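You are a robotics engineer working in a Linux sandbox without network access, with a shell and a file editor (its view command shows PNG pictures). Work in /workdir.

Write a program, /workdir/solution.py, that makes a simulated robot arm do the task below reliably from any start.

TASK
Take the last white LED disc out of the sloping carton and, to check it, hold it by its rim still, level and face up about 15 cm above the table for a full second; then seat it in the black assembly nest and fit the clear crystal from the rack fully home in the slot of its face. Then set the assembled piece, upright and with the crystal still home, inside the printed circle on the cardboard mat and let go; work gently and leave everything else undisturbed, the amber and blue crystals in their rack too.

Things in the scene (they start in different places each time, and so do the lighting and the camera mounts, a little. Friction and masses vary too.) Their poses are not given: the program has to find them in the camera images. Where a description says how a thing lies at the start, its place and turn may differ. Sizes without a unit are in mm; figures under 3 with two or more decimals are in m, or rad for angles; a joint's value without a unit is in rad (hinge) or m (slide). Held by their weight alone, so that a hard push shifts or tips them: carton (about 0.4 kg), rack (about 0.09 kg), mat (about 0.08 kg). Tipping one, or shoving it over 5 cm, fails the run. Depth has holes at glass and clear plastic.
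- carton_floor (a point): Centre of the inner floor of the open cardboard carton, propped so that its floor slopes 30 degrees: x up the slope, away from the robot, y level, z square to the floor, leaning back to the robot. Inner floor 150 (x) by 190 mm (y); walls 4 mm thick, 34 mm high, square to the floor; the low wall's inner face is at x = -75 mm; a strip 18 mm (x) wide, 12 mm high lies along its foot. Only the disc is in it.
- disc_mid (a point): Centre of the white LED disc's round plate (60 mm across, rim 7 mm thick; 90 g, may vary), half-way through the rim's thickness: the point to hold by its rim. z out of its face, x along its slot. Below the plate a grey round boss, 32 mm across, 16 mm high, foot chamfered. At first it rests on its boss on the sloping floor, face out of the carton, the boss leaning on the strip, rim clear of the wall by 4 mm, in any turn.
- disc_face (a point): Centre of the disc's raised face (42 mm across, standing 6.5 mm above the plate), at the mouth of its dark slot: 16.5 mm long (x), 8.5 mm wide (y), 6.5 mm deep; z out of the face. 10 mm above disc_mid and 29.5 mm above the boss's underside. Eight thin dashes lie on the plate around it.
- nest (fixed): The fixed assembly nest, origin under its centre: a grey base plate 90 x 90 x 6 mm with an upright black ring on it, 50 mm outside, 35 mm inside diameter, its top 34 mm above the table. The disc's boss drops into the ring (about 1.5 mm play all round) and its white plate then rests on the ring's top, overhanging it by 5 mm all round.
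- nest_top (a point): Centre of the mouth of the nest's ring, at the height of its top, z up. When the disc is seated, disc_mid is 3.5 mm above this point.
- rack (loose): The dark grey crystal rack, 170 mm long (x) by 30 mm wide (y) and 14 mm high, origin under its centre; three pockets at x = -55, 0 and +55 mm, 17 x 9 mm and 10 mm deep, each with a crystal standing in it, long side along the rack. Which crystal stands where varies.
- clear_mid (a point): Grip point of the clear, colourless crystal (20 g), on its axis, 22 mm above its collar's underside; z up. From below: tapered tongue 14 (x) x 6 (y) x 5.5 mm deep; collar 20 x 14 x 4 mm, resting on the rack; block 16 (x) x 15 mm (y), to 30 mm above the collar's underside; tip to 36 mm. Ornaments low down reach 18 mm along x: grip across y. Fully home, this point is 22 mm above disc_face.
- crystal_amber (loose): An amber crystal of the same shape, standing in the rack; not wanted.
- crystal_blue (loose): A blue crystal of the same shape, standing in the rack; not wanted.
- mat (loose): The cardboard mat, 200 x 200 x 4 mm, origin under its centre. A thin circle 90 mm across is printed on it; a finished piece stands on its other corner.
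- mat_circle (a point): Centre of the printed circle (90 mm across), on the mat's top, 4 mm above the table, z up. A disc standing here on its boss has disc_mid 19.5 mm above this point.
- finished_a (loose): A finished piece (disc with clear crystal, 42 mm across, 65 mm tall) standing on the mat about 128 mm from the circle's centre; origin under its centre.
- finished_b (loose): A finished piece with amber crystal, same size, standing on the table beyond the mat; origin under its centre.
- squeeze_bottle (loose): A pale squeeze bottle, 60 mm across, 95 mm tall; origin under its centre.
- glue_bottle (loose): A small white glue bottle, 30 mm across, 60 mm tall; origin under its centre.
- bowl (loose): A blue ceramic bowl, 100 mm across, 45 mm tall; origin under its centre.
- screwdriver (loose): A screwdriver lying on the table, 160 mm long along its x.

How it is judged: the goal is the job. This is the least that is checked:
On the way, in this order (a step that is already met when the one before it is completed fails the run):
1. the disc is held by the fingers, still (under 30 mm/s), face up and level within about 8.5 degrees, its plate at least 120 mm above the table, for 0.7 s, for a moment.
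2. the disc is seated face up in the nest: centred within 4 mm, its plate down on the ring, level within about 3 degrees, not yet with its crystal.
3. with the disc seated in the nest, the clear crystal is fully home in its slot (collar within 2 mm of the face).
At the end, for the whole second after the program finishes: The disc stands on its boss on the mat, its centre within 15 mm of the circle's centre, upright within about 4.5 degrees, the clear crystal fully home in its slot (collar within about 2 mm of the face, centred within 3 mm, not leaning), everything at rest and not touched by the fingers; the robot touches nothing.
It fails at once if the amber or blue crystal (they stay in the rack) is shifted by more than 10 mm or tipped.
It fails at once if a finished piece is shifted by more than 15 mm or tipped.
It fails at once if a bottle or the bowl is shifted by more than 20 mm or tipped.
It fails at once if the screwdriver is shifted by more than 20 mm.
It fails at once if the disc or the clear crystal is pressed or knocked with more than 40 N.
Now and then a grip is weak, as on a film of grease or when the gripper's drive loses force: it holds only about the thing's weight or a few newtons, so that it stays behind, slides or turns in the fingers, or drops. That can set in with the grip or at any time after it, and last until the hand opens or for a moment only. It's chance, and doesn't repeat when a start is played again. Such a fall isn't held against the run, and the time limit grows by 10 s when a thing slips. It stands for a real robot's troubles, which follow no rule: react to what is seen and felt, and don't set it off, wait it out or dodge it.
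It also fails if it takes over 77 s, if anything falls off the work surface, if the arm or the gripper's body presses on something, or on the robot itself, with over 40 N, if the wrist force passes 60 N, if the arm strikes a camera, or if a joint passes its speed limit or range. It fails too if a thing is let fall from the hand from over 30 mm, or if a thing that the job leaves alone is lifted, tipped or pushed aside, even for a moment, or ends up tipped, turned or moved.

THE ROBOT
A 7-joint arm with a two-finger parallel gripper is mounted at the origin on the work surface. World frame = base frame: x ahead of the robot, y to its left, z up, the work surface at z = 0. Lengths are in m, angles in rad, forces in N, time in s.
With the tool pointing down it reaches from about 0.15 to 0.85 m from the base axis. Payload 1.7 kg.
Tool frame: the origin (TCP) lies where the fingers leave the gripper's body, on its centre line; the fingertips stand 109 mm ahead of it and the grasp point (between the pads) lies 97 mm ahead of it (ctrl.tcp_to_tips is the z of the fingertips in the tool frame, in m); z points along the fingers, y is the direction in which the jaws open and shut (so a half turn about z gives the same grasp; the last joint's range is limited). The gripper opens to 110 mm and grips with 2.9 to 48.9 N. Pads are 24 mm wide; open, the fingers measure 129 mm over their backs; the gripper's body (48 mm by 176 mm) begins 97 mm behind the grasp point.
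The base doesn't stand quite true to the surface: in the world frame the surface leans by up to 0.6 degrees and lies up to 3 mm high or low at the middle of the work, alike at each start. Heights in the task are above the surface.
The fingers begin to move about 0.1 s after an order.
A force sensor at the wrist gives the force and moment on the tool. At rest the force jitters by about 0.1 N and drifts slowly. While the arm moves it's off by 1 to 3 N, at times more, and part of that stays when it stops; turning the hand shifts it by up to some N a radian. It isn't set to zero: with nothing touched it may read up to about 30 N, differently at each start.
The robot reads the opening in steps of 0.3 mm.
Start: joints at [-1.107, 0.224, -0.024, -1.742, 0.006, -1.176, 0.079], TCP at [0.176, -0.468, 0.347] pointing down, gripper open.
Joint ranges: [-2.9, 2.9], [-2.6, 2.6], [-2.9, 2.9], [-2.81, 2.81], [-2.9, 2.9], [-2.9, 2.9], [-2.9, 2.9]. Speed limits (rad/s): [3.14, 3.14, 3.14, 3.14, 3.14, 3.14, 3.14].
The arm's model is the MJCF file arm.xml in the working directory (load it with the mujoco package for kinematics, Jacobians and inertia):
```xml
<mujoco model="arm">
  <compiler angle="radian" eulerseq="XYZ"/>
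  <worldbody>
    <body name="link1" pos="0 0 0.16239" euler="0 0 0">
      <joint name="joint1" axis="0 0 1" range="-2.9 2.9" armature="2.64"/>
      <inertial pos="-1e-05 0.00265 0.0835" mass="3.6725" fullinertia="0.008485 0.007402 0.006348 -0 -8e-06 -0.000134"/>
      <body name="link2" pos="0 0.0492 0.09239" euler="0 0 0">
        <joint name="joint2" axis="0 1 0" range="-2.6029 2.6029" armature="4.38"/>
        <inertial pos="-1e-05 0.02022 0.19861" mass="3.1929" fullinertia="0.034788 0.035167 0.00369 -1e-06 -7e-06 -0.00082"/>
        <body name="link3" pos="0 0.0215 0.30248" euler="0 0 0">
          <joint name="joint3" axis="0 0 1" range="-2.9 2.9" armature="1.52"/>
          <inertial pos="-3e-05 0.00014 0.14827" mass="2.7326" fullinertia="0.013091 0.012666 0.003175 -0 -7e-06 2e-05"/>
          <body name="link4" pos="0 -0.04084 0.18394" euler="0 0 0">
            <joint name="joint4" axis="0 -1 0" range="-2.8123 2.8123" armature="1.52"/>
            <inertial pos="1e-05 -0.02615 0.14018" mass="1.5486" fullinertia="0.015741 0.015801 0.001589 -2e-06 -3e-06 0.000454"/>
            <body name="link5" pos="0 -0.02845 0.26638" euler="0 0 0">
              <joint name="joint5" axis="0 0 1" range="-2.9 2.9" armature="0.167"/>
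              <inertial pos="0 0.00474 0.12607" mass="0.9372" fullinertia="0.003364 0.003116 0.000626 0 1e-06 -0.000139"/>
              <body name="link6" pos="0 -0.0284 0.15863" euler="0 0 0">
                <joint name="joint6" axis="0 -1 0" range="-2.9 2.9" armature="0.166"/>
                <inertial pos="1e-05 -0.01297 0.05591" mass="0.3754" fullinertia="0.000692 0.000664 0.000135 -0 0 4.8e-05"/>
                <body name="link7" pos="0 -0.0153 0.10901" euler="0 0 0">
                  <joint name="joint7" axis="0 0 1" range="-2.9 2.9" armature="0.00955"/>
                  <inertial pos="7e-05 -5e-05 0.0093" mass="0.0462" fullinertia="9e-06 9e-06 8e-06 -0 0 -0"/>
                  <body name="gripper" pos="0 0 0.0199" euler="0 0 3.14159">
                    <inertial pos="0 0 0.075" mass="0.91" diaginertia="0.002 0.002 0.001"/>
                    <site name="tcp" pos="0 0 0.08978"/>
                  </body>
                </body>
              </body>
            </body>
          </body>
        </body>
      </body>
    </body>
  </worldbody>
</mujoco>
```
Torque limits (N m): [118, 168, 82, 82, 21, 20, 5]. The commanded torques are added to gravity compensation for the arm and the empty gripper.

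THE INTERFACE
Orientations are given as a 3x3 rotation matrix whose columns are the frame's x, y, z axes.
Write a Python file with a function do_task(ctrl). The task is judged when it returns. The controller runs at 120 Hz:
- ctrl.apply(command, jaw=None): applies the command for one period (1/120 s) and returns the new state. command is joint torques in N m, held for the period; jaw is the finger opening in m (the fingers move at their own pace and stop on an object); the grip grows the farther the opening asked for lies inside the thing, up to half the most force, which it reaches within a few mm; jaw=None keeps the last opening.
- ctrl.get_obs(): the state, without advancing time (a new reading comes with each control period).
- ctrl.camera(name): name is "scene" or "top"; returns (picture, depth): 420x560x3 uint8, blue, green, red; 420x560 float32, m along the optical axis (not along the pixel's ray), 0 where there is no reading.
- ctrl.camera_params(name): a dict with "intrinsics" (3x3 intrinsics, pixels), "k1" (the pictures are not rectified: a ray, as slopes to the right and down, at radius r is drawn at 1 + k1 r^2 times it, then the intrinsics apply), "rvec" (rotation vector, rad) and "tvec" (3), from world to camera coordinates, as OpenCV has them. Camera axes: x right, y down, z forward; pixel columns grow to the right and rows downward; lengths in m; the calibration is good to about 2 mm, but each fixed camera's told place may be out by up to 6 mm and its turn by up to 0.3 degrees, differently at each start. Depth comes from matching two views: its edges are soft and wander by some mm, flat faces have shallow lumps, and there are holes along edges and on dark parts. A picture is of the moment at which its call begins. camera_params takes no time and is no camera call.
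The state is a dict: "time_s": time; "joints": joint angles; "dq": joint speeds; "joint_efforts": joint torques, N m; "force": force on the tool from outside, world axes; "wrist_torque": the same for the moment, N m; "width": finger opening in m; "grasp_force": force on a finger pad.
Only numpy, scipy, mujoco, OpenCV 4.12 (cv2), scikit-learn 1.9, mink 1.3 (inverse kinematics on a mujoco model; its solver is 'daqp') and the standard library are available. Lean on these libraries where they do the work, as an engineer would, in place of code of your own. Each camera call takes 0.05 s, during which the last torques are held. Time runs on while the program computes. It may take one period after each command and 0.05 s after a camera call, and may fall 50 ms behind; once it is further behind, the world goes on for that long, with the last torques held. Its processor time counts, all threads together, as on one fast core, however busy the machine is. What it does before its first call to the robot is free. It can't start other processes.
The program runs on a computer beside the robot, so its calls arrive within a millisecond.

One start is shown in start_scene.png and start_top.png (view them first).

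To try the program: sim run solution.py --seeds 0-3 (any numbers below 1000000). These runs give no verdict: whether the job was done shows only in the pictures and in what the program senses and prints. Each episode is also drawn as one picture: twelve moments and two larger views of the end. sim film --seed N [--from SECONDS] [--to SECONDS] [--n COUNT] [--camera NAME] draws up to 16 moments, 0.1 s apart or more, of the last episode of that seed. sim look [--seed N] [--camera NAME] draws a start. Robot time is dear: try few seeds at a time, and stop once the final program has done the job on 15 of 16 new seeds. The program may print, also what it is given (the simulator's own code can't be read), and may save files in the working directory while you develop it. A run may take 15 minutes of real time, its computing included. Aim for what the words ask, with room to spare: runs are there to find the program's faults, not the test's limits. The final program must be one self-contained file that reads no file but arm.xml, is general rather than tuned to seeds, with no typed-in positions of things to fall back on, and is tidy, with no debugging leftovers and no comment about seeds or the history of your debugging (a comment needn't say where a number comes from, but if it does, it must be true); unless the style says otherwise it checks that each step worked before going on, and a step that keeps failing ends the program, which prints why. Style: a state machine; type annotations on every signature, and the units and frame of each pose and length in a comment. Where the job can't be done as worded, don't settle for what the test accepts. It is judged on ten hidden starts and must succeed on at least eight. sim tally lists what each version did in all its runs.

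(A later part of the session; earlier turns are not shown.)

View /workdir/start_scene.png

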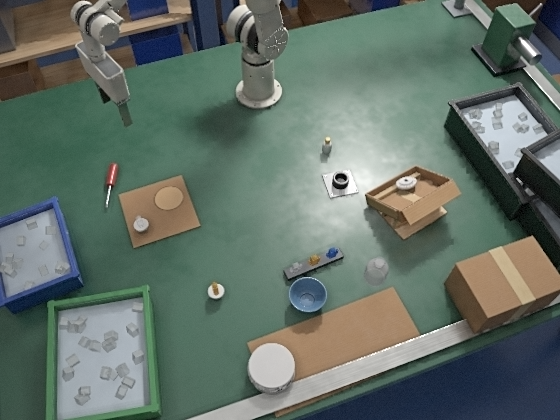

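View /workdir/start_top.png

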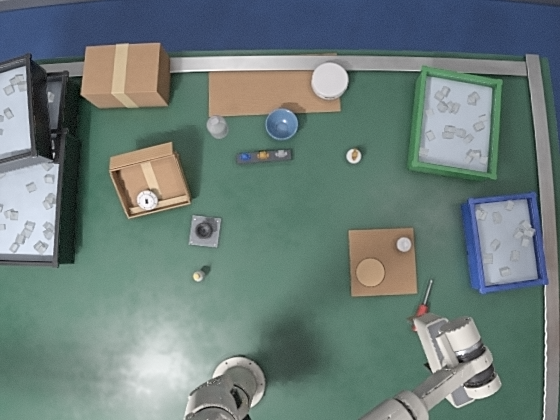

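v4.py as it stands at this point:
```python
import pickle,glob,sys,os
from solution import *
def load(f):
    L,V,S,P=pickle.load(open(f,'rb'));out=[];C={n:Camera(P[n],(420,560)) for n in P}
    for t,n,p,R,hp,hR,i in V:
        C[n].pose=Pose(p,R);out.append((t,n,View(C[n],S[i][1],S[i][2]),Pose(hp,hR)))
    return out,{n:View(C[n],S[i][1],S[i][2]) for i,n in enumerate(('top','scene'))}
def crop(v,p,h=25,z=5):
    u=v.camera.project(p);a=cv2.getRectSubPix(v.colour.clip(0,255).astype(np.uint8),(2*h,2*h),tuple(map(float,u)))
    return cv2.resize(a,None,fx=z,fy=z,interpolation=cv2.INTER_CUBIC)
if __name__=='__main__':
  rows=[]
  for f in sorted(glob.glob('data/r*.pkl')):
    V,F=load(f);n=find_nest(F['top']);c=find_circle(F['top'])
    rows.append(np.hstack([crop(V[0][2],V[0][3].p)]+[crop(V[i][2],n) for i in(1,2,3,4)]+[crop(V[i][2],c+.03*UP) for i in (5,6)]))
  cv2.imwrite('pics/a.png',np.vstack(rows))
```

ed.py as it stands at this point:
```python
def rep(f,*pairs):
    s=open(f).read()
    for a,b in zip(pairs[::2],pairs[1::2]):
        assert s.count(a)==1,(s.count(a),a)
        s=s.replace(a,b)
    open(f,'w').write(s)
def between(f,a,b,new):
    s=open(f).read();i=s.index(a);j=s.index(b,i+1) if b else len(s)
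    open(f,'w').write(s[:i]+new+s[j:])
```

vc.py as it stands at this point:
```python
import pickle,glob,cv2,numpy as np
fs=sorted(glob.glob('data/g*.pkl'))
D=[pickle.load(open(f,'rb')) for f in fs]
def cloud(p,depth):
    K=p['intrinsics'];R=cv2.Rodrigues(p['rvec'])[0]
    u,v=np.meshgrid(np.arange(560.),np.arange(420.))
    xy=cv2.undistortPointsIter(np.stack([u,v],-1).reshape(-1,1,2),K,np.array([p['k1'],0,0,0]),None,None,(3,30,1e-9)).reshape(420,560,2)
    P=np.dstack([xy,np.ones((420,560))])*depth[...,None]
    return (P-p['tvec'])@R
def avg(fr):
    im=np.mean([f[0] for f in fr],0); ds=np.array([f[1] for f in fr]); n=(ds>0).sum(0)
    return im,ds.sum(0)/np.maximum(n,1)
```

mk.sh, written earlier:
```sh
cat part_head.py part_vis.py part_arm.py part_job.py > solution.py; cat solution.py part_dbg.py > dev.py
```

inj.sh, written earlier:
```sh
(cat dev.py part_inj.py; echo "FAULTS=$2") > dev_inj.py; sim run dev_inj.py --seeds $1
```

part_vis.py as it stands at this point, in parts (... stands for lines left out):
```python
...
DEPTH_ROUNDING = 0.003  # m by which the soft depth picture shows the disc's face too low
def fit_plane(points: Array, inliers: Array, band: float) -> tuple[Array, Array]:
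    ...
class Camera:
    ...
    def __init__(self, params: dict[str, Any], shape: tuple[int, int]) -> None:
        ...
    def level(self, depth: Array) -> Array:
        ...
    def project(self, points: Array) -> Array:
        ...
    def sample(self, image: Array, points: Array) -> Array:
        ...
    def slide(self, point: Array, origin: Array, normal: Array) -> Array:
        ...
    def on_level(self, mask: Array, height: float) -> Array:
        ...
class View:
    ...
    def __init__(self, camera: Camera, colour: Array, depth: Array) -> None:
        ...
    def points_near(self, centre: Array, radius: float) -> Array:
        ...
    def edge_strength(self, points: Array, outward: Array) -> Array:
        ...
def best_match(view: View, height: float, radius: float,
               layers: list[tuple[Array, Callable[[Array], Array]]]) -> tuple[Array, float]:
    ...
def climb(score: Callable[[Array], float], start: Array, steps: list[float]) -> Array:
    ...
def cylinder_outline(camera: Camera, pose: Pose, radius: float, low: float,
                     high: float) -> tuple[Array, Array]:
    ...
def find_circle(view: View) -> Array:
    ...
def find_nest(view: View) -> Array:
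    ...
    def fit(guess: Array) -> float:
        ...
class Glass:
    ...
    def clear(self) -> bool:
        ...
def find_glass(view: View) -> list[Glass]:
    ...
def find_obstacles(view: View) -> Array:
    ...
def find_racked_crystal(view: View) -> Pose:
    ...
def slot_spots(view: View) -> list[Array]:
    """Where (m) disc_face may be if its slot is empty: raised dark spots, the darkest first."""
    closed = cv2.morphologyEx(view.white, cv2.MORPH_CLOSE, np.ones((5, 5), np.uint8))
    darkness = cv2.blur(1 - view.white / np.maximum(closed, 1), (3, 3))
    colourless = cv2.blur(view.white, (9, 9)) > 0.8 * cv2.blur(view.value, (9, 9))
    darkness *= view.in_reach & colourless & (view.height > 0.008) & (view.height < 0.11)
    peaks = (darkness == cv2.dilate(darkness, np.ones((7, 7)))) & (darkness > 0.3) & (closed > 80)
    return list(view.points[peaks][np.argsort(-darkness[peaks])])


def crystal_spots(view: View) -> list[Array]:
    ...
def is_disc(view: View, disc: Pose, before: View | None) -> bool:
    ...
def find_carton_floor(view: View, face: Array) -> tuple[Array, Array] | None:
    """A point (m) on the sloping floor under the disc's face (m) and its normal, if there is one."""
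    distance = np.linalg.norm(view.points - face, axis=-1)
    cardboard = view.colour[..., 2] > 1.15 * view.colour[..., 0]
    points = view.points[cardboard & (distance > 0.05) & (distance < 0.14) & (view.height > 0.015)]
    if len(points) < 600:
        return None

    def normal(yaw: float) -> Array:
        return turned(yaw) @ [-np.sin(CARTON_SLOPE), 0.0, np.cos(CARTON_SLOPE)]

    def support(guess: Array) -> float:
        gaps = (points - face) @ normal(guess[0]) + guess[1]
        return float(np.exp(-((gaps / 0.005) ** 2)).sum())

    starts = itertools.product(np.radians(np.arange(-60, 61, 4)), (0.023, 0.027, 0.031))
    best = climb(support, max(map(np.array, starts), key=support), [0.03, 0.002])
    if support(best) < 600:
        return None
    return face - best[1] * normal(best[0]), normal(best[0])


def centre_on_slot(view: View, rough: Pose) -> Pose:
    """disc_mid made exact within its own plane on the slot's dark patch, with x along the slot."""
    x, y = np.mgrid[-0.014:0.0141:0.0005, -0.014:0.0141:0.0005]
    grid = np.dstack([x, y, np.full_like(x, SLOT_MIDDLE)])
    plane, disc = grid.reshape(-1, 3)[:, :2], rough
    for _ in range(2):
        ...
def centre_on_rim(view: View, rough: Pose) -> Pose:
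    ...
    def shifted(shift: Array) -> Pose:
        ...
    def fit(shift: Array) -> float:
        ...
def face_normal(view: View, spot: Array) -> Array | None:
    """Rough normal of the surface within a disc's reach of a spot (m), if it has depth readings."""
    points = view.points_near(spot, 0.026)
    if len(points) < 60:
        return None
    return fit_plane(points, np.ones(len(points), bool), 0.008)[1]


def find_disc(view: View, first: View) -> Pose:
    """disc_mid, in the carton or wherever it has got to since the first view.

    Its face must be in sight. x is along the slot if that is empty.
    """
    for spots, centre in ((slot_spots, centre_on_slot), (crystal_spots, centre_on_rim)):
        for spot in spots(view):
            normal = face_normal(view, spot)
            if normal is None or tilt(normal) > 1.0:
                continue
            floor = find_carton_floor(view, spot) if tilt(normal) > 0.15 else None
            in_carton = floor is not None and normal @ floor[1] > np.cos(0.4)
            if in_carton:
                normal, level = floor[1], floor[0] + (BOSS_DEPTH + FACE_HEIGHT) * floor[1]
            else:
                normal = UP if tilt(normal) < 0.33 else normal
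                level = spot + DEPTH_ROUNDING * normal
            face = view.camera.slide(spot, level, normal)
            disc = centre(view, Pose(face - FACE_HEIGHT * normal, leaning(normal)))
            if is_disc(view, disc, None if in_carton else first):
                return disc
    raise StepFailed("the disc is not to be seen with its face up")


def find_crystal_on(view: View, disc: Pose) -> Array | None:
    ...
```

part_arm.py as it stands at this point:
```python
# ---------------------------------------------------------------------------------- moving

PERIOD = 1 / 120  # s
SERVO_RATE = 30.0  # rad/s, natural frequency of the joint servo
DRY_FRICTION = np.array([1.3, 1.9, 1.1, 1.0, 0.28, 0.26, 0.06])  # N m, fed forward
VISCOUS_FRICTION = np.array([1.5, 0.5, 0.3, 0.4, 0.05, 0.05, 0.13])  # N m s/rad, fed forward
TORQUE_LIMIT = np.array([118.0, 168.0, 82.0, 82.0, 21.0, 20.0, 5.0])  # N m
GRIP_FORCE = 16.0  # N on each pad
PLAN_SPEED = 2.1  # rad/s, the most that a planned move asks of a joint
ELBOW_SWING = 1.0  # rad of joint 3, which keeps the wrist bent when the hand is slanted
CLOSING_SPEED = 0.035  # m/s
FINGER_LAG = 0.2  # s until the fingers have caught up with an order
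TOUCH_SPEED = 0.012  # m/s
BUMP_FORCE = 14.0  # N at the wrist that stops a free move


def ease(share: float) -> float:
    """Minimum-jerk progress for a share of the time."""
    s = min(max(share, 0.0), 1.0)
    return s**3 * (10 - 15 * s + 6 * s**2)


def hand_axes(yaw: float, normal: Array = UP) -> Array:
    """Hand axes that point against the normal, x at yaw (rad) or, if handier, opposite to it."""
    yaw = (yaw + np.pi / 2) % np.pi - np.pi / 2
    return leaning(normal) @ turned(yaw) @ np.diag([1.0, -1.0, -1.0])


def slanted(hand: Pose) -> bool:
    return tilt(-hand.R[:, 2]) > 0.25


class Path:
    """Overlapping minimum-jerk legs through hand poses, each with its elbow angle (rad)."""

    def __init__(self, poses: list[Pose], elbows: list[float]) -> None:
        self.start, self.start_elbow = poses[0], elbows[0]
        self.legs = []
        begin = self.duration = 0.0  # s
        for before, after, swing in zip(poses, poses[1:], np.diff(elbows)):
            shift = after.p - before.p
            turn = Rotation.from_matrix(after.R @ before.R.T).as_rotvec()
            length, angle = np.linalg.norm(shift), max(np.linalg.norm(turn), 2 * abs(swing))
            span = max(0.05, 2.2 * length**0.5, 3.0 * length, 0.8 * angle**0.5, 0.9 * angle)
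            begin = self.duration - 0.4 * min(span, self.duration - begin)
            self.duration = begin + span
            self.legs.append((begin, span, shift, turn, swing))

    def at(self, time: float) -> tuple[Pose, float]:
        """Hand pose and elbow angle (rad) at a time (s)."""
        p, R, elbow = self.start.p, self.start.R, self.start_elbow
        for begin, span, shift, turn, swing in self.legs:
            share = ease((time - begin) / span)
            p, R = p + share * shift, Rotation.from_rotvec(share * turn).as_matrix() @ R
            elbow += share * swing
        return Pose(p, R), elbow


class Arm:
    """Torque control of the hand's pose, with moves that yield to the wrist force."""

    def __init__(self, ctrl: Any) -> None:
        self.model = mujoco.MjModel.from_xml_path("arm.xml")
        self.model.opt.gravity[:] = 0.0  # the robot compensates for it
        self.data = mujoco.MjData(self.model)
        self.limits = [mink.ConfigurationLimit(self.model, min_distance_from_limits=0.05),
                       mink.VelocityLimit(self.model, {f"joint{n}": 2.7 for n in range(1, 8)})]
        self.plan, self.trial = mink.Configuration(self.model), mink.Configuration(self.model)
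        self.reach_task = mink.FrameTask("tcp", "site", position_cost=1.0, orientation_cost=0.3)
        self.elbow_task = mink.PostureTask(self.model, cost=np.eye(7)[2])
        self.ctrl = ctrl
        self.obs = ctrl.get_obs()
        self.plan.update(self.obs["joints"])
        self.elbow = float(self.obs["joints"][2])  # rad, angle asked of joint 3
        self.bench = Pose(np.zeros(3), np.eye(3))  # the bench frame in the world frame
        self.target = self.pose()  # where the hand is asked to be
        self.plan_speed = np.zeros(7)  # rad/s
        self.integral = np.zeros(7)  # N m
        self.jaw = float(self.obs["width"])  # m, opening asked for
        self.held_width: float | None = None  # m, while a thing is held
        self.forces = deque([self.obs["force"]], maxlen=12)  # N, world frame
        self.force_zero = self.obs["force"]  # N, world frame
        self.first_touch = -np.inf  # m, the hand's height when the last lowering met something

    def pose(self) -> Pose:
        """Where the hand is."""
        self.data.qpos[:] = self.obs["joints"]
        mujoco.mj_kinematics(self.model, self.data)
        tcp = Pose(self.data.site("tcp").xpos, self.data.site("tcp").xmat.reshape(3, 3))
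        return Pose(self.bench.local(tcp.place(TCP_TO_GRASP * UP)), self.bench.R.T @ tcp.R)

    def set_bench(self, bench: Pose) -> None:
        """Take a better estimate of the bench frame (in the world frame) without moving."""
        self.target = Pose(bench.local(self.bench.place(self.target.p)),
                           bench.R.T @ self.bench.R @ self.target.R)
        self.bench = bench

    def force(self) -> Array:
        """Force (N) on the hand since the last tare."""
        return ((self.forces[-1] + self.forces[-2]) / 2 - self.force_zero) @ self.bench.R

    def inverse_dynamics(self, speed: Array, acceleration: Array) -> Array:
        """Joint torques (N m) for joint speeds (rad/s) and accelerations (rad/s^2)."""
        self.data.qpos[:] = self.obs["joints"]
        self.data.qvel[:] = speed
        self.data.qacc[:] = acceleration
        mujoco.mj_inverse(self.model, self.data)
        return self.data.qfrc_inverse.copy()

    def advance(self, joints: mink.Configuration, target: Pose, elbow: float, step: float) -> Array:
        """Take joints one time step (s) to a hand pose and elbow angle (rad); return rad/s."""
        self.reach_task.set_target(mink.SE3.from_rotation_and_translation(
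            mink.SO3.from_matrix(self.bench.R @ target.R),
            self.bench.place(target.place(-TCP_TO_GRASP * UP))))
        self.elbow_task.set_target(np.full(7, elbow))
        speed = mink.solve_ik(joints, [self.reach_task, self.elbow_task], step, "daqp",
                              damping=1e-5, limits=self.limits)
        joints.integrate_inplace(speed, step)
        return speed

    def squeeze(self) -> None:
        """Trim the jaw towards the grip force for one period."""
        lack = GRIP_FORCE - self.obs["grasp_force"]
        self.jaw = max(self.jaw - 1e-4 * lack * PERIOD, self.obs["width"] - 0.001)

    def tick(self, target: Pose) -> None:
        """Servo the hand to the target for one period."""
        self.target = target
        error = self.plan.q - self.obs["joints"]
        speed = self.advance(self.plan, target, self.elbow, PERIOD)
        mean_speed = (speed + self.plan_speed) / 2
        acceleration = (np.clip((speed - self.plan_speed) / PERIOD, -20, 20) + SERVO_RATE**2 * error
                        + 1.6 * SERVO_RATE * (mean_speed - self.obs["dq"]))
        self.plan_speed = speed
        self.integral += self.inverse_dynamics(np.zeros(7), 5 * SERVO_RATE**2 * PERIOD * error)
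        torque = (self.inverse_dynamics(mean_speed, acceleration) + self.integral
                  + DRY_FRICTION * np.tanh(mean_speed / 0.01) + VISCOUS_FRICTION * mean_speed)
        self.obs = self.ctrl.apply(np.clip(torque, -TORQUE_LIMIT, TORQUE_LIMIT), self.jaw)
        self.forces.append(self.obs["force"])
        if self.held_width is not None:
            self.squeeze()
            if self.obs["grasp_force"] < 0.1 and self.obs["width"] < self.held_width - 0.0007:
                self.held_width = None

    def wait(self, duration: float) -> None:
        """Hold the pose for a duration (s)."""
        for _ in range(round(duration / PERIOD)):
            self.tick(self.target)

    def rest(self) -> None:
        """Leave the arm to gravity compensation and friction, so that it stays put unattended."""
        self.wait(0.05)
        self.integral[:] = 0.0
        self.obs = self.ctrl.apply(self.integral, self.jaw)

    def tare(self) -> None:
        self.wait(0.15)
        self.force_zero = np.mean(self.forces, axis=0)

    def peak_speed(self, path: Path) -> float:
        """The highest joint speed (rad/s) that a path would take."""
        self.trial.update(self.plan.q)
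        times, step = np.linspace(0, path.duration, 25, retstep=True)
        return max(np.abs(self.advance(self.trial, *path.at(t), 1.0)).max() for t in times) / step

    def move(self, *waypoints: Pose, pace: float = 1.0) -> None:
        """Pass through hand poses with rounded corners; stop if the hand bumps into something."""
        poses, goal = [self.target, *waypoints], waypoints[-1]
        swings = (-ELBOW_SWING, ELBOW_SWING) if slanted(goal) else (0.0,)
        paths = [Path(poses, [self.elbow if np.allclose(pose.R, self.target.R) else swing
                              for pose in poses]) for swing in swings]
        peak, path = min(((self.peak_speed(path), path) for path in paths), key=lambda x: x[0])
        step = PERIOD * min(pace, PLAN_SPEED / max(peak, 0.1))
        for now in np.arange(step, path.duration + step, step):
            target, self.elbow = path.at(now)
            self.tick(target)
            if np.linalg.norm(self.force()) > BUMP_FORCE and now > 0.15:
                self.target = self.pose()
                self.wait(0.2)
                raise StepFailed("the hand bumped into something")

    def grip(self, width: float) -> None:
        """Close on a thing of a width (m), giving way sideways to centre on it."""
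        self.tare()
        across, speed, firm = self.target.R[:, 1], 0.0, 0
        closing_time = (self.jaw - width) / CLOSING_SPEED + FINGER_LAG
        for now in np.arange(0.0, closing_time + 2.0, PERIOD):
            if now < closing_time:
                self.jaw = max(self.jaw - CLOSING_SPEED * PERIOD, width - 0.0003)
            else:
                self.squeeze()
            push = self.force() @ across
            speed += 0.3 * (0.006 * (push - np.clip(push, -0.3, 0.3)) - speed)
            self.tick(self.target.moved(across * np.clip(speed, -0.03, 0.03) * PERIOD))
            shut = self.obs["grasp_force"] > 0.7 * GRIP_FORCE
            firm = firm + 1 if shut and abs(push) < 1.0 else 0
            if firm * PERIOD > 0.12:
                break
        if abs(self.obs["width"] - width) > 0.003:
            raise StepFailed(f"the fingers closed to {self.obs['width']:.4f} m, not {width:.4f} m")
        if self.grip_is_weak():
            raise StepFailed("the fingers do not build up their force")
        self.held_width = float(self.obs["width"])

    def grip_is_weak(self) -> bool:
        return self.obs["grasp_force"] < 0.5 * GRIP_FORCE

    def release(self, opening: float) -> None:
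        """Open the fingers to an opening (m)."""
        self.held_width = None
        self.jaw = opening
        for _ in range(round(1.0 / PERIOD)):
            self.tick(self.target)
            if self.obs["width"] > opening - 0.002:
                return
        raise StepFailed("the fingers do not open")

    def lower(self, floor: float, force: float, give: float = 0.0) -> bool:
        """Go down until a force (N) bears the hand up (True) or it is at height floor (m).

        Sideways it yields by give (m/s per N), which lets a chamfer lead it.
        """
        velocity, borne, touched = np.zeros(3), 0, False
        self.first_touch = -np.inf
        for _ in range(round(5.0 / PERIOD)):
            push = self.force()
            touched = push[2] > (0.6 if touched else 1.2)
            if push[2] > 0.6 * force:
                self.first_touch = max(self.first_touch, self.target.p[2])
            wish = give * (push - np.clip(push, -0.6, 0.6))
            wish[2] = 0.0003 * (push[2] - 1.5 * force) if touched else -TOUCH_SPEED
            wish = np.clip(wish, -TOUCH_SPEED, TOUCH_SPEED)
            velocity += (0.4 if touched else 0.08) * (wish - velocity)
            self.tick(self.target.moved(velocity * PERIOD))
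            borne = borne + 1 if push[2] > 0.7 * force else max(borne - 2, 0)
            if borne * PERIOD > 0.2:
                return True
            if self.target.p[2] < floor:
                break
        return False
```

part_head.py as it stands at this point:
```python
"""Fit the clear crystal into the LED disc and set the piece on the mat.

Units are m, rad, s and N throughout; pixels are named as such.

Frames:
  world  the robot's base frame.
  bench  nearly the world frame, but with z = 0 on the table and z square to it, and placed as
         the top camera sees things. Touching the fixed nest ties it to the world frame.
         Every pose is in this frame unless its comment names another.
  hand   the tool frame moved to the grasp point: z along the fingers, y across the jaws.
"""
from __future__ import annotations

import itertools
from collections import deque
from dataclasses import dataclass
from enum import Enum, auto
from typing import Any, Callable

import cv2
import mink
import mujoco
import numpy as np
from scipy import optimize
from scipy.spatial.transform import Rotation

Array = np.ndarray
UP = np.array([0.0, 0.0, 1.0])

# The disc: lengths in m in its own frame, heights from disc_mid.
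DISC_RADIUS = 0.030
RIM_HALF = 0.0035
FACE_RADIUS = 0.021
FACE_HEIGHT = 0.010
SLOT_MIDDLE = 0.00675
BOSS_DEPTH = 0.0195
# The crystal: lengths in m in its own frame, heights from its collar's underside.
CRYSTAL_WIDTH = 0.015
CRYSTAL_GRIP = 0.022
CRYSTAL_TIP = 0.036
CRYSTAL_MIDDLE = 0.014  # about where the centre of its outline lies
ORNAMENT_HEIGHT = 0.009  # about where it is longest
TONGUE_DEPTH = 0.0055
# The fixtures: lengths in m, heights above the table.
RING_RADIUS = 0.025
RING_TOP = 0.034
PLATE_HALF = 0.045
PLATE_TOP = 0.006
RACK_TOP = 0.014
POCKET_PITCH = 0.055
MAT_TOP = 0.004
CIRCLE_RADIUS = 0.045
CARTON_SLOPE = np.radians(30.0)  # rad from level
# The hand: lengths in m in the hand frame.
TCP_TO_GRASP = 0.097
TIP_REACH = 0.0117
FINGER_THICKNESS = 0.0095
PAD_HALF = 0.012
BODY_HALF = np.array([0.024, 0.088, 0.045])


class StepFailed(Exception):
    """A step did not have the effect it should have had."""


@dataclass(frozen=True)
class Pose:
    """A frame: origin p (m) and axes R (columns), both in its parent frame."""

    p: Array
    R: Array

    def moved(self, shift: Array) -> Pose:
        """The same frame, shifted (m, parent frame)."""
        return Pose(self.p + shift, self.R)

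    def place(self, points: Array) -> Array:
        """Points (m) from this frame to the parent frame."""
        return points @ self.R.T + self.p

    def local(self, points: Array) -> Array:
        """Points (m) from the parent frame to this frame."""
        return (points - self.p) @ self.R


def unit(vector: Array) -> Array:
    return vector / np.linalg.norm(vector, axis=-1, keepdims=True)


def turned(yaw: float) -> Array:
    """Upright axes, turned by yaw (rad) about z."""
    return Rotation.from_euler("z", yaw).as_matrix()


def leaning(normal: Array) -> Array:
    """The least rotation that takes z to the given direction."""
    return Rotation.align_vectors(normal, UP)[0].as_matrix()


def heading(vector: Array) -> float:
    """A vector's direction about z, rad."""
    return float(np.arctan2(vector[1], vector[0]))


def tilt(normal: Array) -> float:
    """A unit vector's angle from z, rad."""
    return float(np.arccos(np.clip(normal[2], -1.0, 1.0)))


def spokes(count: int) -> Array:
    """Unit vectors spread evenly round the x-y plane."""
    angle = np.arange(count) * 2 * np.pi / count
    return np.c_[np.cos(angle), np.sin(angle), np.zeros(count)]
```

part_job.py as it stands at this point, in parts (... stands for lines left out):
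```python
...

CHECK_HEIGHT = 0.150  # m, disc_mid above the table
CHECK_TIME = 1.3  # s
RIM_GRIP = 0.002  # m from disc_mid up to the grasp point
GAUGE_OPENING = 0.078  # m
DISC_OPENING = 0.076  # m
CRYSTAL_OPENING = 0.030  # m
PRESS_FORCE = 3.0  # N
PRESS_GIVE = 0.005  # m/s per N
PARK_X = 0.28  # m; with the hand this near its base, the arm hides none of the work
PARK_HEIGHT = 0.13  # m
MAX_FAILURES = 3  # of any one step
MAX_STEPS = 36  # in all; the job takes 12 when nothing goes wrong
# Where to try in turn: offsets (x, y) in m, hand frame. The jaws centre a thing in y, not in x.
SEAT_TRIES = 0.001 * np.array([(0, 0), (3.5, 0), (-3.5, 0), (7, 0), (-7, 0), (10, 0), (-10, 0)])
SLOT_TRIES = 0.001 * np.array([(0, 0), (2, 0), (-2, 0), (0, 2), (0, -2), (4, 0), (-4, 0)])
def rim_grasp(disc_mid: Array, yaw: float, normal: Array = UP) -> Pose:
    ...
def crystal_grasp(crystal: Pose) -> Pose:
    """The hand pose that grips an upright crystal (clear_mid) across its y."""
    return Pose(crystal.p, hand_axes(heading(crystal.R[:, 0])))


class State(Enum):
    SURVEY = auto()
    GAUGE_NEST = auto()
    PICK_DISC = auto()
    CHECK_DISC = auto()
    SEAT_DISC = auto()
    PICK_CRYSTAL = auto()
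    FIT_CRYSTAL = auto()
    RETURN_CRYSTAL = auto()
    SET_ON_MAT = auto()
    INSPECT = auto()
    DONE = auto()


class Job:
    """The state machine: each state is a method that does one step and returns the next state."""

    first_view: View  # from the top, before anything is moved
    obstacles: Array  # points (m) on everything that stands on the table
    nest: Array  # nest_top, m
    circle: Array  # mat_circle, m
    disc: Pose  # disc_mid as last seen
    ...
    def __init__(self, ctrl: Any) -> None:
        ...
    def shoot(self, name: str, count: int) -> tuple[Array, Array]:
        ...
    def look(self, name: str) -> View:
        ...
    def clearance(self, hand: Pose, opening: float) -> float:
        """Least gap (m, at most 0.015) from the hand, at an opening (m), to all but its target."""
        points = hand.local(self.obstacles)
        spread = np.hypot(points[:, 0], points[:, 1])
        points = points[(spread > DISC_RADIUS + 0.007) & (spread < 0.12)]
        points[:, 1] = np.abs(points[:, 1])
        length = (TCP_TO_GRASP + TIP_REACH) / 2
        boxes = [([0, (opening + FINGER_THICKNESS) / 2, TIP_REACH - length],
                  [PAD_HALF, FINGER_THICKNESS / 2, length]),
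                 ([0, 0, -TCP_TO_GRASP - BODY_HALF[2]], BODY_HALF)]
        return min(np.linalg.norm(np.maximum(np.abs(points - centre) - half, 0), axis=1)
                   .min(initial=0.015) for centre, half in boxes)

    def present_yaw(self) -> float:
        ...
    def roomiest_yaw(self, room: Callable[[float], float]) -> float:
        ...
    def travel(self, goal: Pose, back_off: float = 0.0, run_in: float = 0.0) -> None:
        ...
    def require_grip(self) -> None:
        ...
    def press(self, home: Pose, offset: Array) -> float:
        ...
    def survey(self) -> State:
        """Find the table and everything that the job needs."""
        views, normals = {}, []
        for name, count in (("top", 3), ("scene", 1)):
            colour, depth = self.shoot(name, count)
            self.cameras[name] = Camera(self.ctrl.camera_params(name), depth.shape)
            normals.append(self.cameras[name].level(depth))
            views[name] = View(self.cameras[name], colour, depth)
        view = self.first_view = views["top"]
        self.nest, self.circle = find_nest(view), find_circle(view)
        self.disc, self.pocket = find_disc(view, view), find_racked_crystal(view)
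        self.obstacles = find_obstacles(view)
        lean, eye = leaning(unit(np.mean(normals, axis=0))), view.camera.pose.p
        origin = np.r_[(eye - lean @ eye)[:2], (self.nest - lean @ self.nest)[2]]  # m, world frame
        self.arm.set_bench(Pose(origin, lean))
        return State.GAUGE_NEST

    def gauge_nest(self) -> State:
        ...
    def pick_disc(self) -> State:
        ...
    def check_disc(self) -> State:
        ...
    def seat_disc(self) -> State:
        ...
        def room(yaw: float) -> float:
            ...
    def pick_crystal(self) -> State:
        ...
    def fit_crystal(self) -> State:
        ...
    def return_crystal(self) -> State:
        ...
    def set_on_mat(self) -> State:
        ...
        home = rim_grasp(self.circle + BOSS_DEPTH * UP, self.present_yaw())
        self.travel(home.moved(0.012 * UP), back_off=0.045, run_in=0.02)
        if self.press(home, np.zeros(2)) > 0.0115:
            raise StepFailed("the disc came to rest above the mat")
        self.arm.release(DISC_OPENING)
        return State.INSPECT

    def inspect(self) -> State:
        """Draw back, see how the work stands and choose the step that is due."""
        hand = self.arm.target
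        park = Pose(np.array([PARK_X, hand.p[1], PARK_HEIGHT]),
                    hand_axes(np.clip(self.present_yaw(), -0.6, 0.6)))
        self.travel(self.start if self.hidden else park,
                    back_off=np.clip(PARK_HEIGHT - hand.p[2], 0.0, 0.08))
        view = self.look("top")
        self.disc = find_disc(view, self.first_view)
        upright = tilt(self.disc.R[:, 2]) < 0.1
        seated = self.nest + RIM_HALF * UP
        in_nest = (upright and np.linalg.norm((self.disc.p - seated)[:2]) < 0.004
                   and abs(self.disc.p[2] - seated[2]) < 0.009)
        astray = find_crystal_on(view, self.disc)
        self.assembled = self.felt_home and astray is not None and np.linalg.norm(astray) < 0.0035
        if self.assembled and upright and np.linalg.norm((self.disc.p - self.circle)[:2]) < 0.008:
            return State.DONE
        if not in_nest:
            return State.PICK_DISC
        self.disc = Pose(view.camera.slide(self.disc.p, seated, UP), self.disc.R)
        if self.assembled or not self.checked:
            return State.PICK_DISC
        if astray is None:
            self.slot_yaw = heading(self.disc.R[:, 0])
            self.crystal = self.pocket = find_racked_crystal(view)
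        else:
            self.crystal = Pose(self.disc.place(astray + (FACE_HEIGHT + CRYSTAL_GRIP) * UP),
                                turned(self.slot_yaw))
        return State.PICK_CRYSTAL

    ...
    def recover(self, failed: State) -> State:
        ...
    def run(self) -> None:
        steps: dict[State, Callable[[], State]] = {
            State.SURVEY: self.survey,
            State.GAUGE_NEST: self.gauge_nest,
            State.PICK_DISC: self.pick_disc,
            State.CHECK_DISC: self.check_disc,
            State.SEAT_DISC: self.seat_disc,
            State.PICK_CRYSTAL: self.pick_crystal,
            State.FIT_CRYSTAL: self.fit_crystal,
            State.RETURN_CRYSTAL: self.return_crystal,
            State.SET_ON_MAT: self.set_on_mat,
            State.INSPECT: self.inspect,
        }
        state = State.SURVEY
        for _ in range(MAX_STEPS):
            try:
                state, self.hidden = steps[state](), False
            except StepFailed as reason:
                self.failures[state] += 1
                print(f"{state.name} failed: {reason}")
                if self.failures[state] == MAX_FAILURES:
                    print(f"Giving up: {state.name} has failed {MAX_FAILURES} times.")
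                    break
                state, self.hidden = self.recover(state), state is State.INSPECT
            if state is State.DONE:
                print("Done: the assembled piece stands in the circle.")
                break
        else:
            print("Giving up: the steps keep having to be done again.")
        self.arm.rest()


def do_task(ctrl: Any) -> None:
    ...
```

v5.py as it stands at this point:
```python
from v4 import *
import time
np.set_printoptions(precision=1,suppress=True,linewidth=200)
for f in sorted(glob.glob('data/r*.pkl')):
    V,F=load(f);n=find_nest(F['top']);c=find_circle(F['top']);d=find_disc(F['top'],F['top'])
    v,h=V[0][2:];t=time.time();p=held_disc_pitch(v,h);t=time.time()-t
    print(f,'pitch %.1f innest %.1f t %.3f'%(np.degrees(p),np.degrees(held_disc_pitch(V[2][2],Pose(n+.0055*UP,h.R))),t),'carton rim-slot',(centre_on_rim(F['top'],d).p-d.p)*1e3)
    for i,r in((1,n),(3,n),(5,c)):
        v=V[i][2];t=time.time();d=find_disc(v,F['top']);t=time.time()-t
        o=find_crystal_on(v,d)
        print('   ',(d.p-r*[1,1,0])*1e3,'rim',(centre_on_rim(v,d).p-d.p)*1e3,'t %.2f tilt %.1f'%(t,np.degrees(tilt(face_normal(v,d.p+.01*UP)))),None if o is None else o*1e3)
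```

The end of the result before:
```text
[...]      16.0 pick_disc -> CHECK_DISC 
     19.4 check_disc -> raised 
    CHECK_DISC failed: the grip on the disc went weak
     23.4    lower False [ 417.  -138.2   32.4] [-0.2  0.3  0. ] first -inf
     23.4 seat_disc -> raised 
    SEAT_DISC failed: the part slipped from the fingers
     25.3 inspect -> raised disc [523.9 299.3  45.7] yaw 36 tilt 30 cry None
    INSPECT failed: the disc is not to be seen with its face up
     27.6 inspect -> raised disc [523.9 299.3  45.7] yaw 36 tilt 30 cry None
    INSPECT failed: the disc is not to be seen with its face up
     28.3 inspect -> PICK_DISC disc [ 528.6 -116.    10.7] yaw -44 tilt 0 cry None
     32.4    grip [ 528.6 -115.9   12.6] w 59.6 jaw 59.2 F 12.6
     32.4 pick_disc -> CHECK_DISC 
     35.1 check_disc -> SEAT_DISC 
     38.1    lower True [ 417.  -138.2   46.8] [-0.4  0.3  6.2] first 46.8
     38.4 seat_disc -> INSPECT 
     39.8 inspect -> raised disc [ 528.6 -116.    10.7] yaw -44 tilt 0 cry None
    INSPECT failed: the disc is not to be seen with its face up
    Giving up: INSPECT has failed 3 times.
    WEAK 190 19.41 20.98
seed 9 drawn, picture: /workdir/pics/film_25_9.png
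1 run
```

```bash
cd /workdir; python - <<'E'
from v4 import *
rows=[]
V,F=load('data/r4077.pkl');p=np.array([.45,-.04,.02])
a=[crop(v[2],p,40,5) for v in V[:3]]+[crop(F['top'],p,40,5)]
V,F=load('data/r4170.pkl');p=np.array([.47,-.125,.02])
b=[crop(v[2],p,40,5) for v in V[:4]]
cv2.imwrite('pics/a.png',np.vstack([np.hstack(a),np.hstack(b)]))
E
sim film --seed 9 --from 19.3 --to 20.4 --n 12
```

View /workdir/pics/a.png

View /workdir/pics/film_24_8.png

```text
picture: /workdir/pics/part_0_9.png
```

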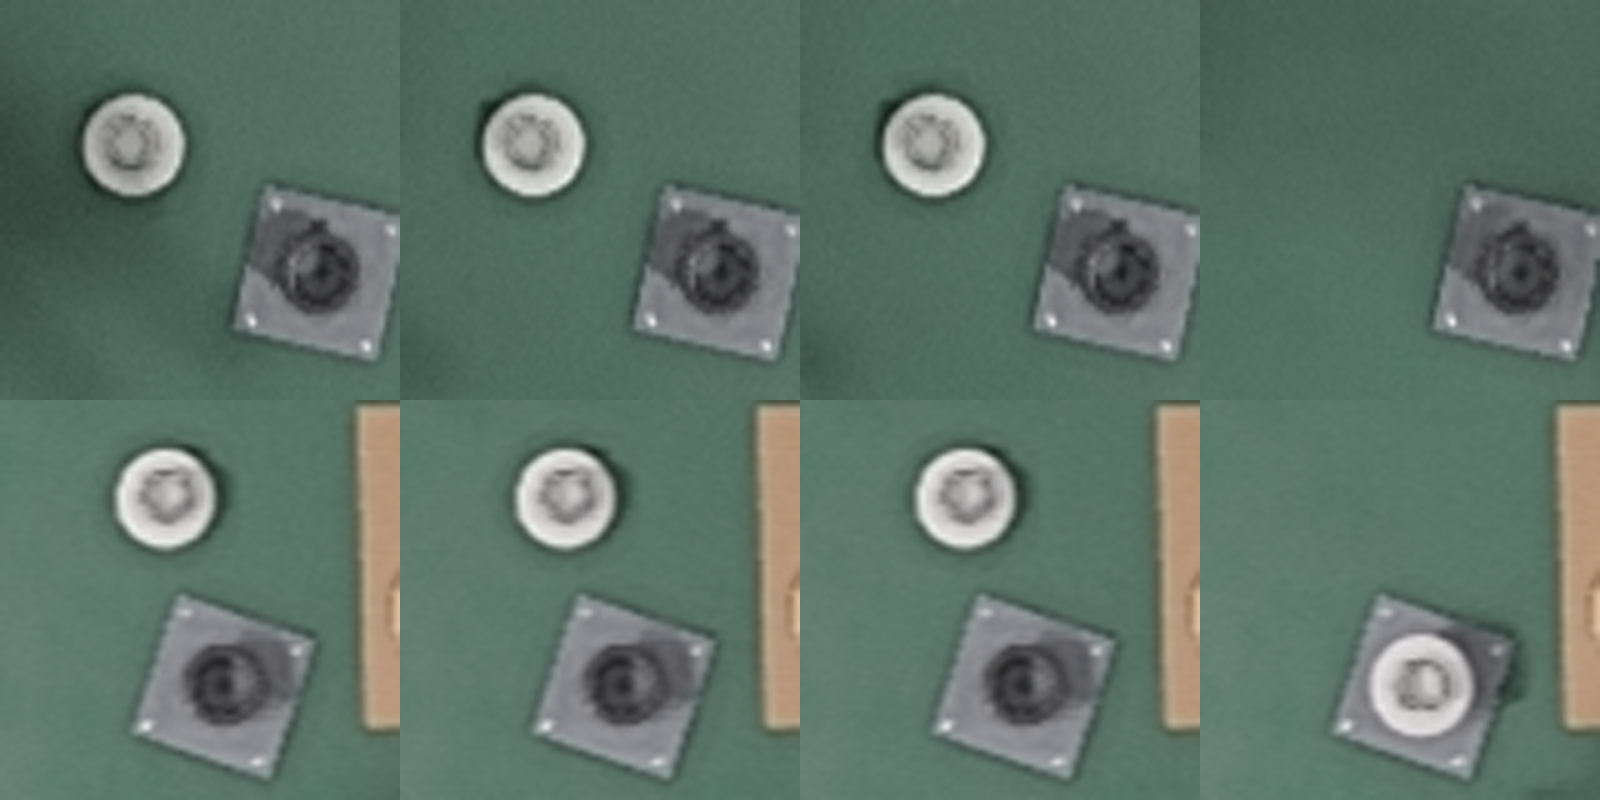

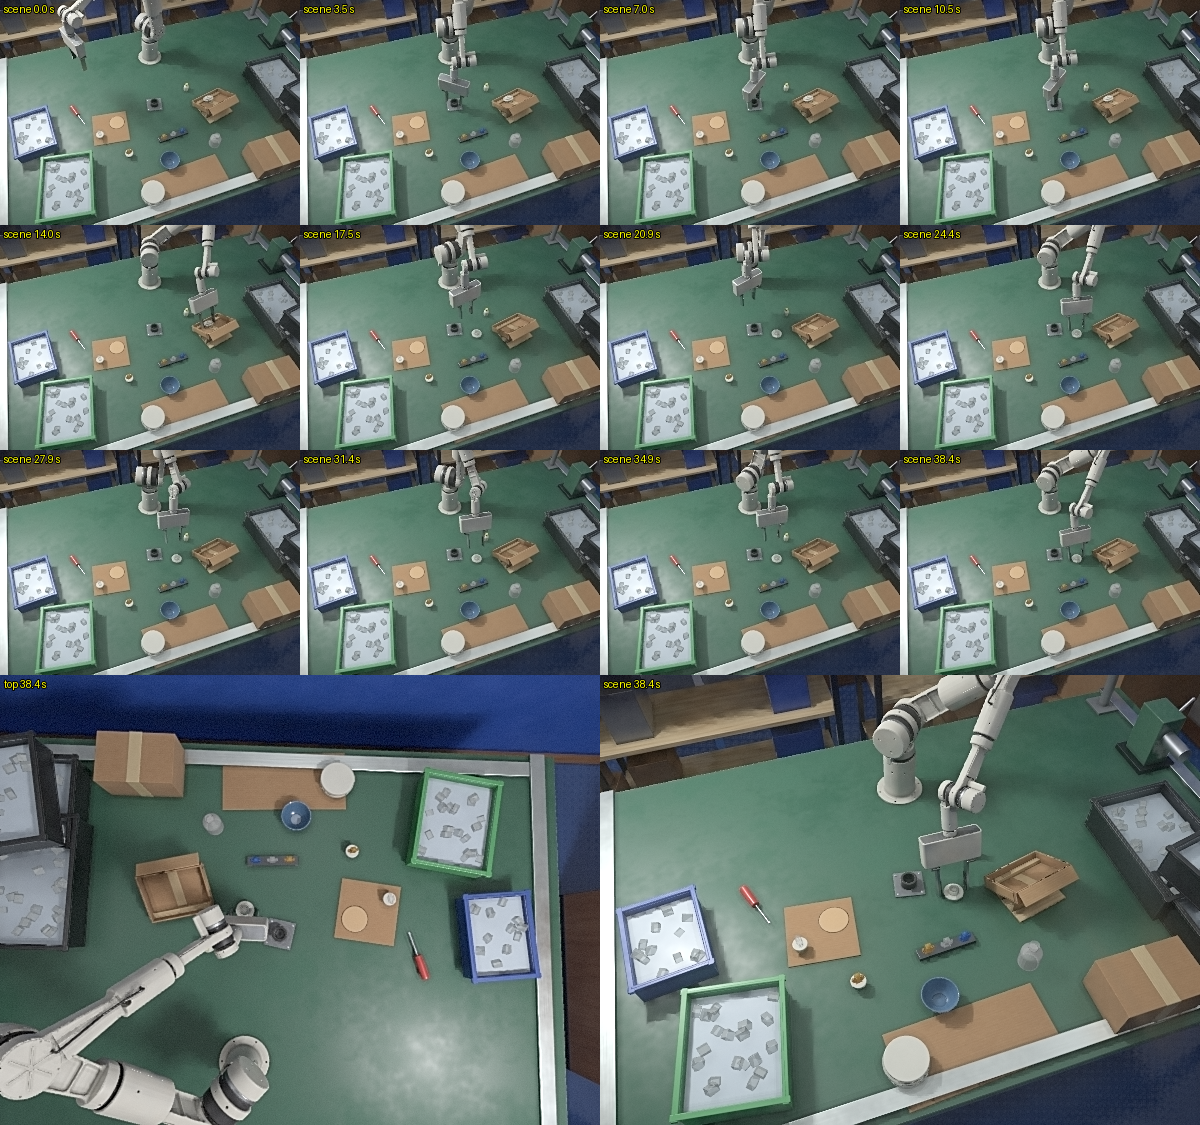

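```bash
cd /workdir; python - <<'E'
from ed import *
f='part_vis.py'
rep(f,'(darkness > 0.3)','(darkness > 0.42)','tilt(normal) < 0.33','tilt(normal) < 0.4','def find_disc(view: View, first: View) -> Pose:','def find_disc(view: View, first: View) -> Pose | None:',
'''    raise StepFailed("the disc is not to be seen with its face up")
''','''    return None


def find_upturned_disc(view: View, first: View) -> Pose | None:
    """disc_mid, with z up, of a disc that has fallen on its face since the first view."""
    risen = (view.height - first.height > 0.007) & (view.height < 0.04) & view.in_reach
    patch = cv2.blur((risen & (view.white > 0.78 * view.value)).astype(np.float32), (19, 19))
    middle = view.camera.on_level(patch == patch.max(), FACE_HEIGHT).mean(axis=0)
    disc = centre_on_rim(view, Pose(middle, np.eye(3)))
    return disc if patch.max() > 0.5 and is_disc(view, disc, None) else None
''')
f='part_arm.py'
between(f,'    def peak_speed','    def move(','''    def peak_speed(self, path: Path) -> float:
        """The highest joint speed (rad/s) that a path would take; infinite if out of reach."""
        self.trial.update(self.plan.q)
        times, step = np.linspace(0, path.duration, 25, retstep=True)
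        peak = max(np.abs(self.advance(self.trial, *path.at(t), 1.0)).max() for t in times) / step
        return peak if np.linalg.norm(self.reach_task.compute_error(self.trial)) < 0.003 else np.inf

''')
rep(f,'(-ELBOW_SWING, ELBOW_SWING)','(-ELBOW_SWING, ELBOW_SWING)','''        step = PERIOD * min(''','''        if peak == np.inf:
            raise StepFailed("the arm cannot reach the pose")
        step = PERIOD * min(''')
rep('part_head.py','''0.088, 0.045])
''','''0.088, 0.045])
WRIST_BACK = 0.315
WRIST_HALF = np.array([0.06, 0.12, 0.05])
''')
f='part_job.py'
rep(f,'(spread < 0.12)','(spread < 0.15)','''BODY_HALF[2]], BODY_HALF)]''','''BODY_HALF[2]], BODY_HALF),
                 ([0, 0, -WRIST_BACK], WRIST_HALF)]''','''    SET_ON_MAT = auto()
''','''    SET_ON_MAT = auto()
    TURN_OVER = auto()
''','''            State.INSPECT: self''','''            State.TURN_OVER: self.turn_over,
            State.INSPECT: self''','''        self.obstacles = find_obstacles''','''        if self.disc is None:
            raise StepFailed("the disc is not to be seen in the carton")
        self.obstacles = find_obstacles''','''        self.disc = find_disc(view, self.first_view)
''','''        face_up = find_disc(view, self.first_view)
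        self.disc = face_up or find_upturned_disc(view, self.first_view)
        if self.disc is None:
            raise StepFailed("the disc is not to be seen")
        if face_up is None:
            return State.TURN_OVER
''','disc: Pose  # disc_mid as','disc: Pose | None  # disc_mid as','PRESS_FORCE =','TURN_LEAN = np.radians(62.0)  # rad from upright, each way, for turning the disc over\nPRESS_FORCE =',
'    def inspect(','''    def turn_over(self) -> State:
        """Grip a face-down disc from one side and lay it down from the other, onto its boss."""
        arm = self.arm

        def leaning_hand(point: Array, side: float) -> Pose:
            """The hand at a point (m), its wrist leaning to a side (rad about z)."""
            back = turned(side) @ [np.sin(TURN_LEAN), 0.0, np.cos(TURN_LEAN)]
            return Pose(point, hand_axes(side, back))

        def room(spot: Array) -> float:
            free = np.linalg.norm((self.obstacles - spot)[:, :2], axis=1).min(initial=0.1)
            return (free + 5 * self.clearance(leaning_hand(spot, side + np.pi), DISC_OPENING)
                    - 0.02 * np.linalg.norm(spot - self.disc.p))

        above = self.disc.p + 0.016 * UP
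        side = max(heading(above) + np.radians([90, -90, 65, -65, 115, -115]),
                   key=lambda a: self.clearance(leaning_hand(self.disc.p, a), DISC_OPENING))
        spot = max((turned(heading(above) + turn) @ [reach, 0.0, DISC_RADIUS + 0.016]
                    for reach in (0.36, 0.42, 0.48, 0.54) for turn in np.linspace(-0.4, 0.4, 7)),
                   key=room)
        arm.jaw = DISC_OPENING
        self.travel(leaning_hand(above, side))
        arm.tare()
        if not arm.lower(self.disc.p[2], PRESS_FORCE):
            raise StepFailed("the fingertips did not meet the table")
        arm.move(arm.target.moved(0.001 * UP), pace=0.5)
        arm.grip(2 * DISC_RADIUS)
        self.travel(leaning_hand(spot, side + np.pi))
        self.require_grip()
        arm.tare()
        if not arm.lower(BOSS_DEPTH, PRESS_FORCE):
            raise StepFailed("the disc did not meet the table")
        arm.release(DISC_OPENING)
        arm.wait(0.4)
        return State.INSPECT

    def inspect(''')
rep('part_dbg.py',"x+=f'disc","x+=f'disc")
E
sh mk.sh; cat > v6.py <<'E'
from v4 import *
from vc import D,avg
np.set_printoptions(precision=1,suppress=True,linewidth=200)
def dk(view,p):
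    closed = cv2.morphologyEx(view.white, cv2.MORPH_CLOSE, np.ones((5, 5), np.uint8))
    return cv2.blur(1 - view.white / np.maximum(closed, 1), (3, 3))[np.linalg.norm((view.points-p)[...,:2],axis=-1)<.02].max().round(2)
for d in D:
    im,de=avg(d['top'][:3]);c=Camera(d['top_p'],de.shape);c.level(de);v=View(c,im,de);print(dk(v,find_disc(v,v).p),end=' ')
for f in sorted(glob.glob('data/r*.pkl')):
    V,F=load(f);print('\n',f,end=' ')
    for t,n,v,h in V:
        if n=='top':
            d=find_disc(v,F['top']);u=d or find_upturned_disc(v,F['top']);print('up' if d else 'DOWN',u and (str(u.p*1e3) if not d else '',float(dk(v,u.p)).__round__(2)),end=' ')
E
python v6.py; sh inj.sh 8 "[('check_disc',1.5)]"
```

```text
0.56 0.64 0.7 0.69 0.62 0.64 0.55 0.63 0.64 0.61 0.73 0.59 
 data/r4069.pkl up ('', 0.63) up ('', 0.63) up ('', 0.32) up ('', 0.35) 
 data/r4077.pkl DOWN ('[482.4   2.2  10. ]', 0.32) DOWN ('[482.3   2.2  10. ]', 0.32) DOWN ('[482.5   2.2  10. ]', 0.32) 
 data/r4170.pkl DOWN ('[ 534.6 -104.9   10. ]', 0.3) DOWN ('[ 534.6 -105.    10. ]', 0.3) DOWN ('[ 534.6 -105.    10. ]', 0.3) DOWN None 
 data/r4629.pkl up ('', 0.64) up ('', 0.38) up ('', 0.25) 
 data/r4637.pkl up ('', 0.7) up ('', 0.21) up ('', 0.2) 
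 data/r4844.pkl up ('', 0.72) up ('', 0.15) up ('', 0.12) 
 data/r4872.pkl up ('', 0.75) up ('', 0.34) up ('', 0.28) 
 data/r5124.pkl up ('', 0.78) up ('', 0.36) up ('', 0.31) 
 data/r5132.pkl up ('', 0.71) up ('', 0.37) up ('', 0.32) 
 data/r5581.pkl up ('', 0.72) up ('', 0.29) up ('', 0.13) seed 8: ran (67.53 s, 0.59 s of it while the program computed)
  peaks (forces smoothed over 0.04 s; joint_speed as a share of its limit): {'wrist_N': 8.8, 'joint_speed': 0.66}
  printed:
      0.5 survey -> GAUGE_NEST id 4077 nest [ 407.7 -113.4   34. ] circ [ 462. -362.    4.] disc [493.6 196.7  45.1] yaw 3 tilt 30 cry None
      4.0    lower False [ 407.7 -113.3   36.7] [-0.   0.4  0.3] first -inf
      5.3    grip [ 409.  -111.8   36.7] w 50.1 jaw 49.7 F 14.5
      9.0    grip [ 405.1 -107.7   36.7] w 49.2 jaw 48.7 F 13.0
     10.8    lower True [ 404.6 -108.2   48.1] [-0.6  0.2  7.8] first 48.2
     10.8 gauge_nest -> PICK_DISC [ 0.5 12.4  2.5]
     15.4    grip [492.7 196.4  46.9] w 59.6 jaw 59.2 F 12.6
     15.4 pick_disc -> CHECK_DISC 
     18.2 check_disc -> raised 
    CHECK_DISC failed: the grip on the disc went weak
     19.1 seat_disc -> raised 
    SEAT_DISC failed: the part slipped from the fingers
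     20.9 inspect -> TURN_OVER disc [481.1   1.   10. ] yaw 0 tilt 0 cry None
     24.4    lower True [481.1   1.   15.7] [ 1.4 -0.8  3. ] first 15.6
     26.0    grip [481.1   1.   16.3] w 59.6 jaw 59.2 F 12.6
     31.9    lower True [480.    0.9  24.4] [0.2 0.3 2.6] first 24.5
     32.6 turn_over -> INSPECT 
     36.0 inspect -> PICK_DISC disc [470.8  18.3  18.6] yaw 40 tilt 0 cry None
     39.2    grip [470.8  18.3  20.6] w 59.6 jaw 59.2 F 12.6
     39.2 pick_disc -> CHECK_DISC 
     42.0 check_disc -> SEAT_DISC 
     45.8    lower True [ 407.7 -113.4   38.3] [-0.5  0.2  6.2] first 38.3
     46.0 seat_disc -> INSPECT 
     47.4 inspect -> PICK_CRYSTAL disc [ 407.2 -113.4   37.5] yaw 42 tilt 0 cry [649.3 -83.4  36. ] yaw 92 tilt 0
     50.8    grip [649.3 -83.5  36. ] w 14.9 jaw 14.6 F 13.4
     50.8 pick_crystal -> FIT_CRYSTAL 
     55.9    lower True [ 407.2 -113.4   69.9] [-0.6  0.5  5.7] first 69.8
     56.1 fit_crystal -> INSPECT 
     57.5 inspect -> PICK_DISC disc [ 407.1 -113.8   37.5] yaw 0 tilt 0 cry [649.3 -83.4  36. ] yaw 92 tilt 0
     60.7    grip [ 407.1 -113.7   39.5] w 59.6 jaw 59.2 F 12.6
     60.7 pick_disc -> SET_ON_MAT 
     64.1    lower True [ 462.  -362.1   24.7] [-0.5 -0.3  4.6] first 24.7
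     64.4 set_on_mat -> INSPECT 
     66.0 inspect -> DONE disc [ 461.4 -361.8   26.6] yaw 0 tilt 0 cry [649.3 -83.4  36. ] yaw 92 tilt 0
    Done: the assembled piece stands in the circle.
    WEAK 190 17.02 18.6
seed 8 drawn, picture: /workdir/pics/film_26_8.png
1 run
```

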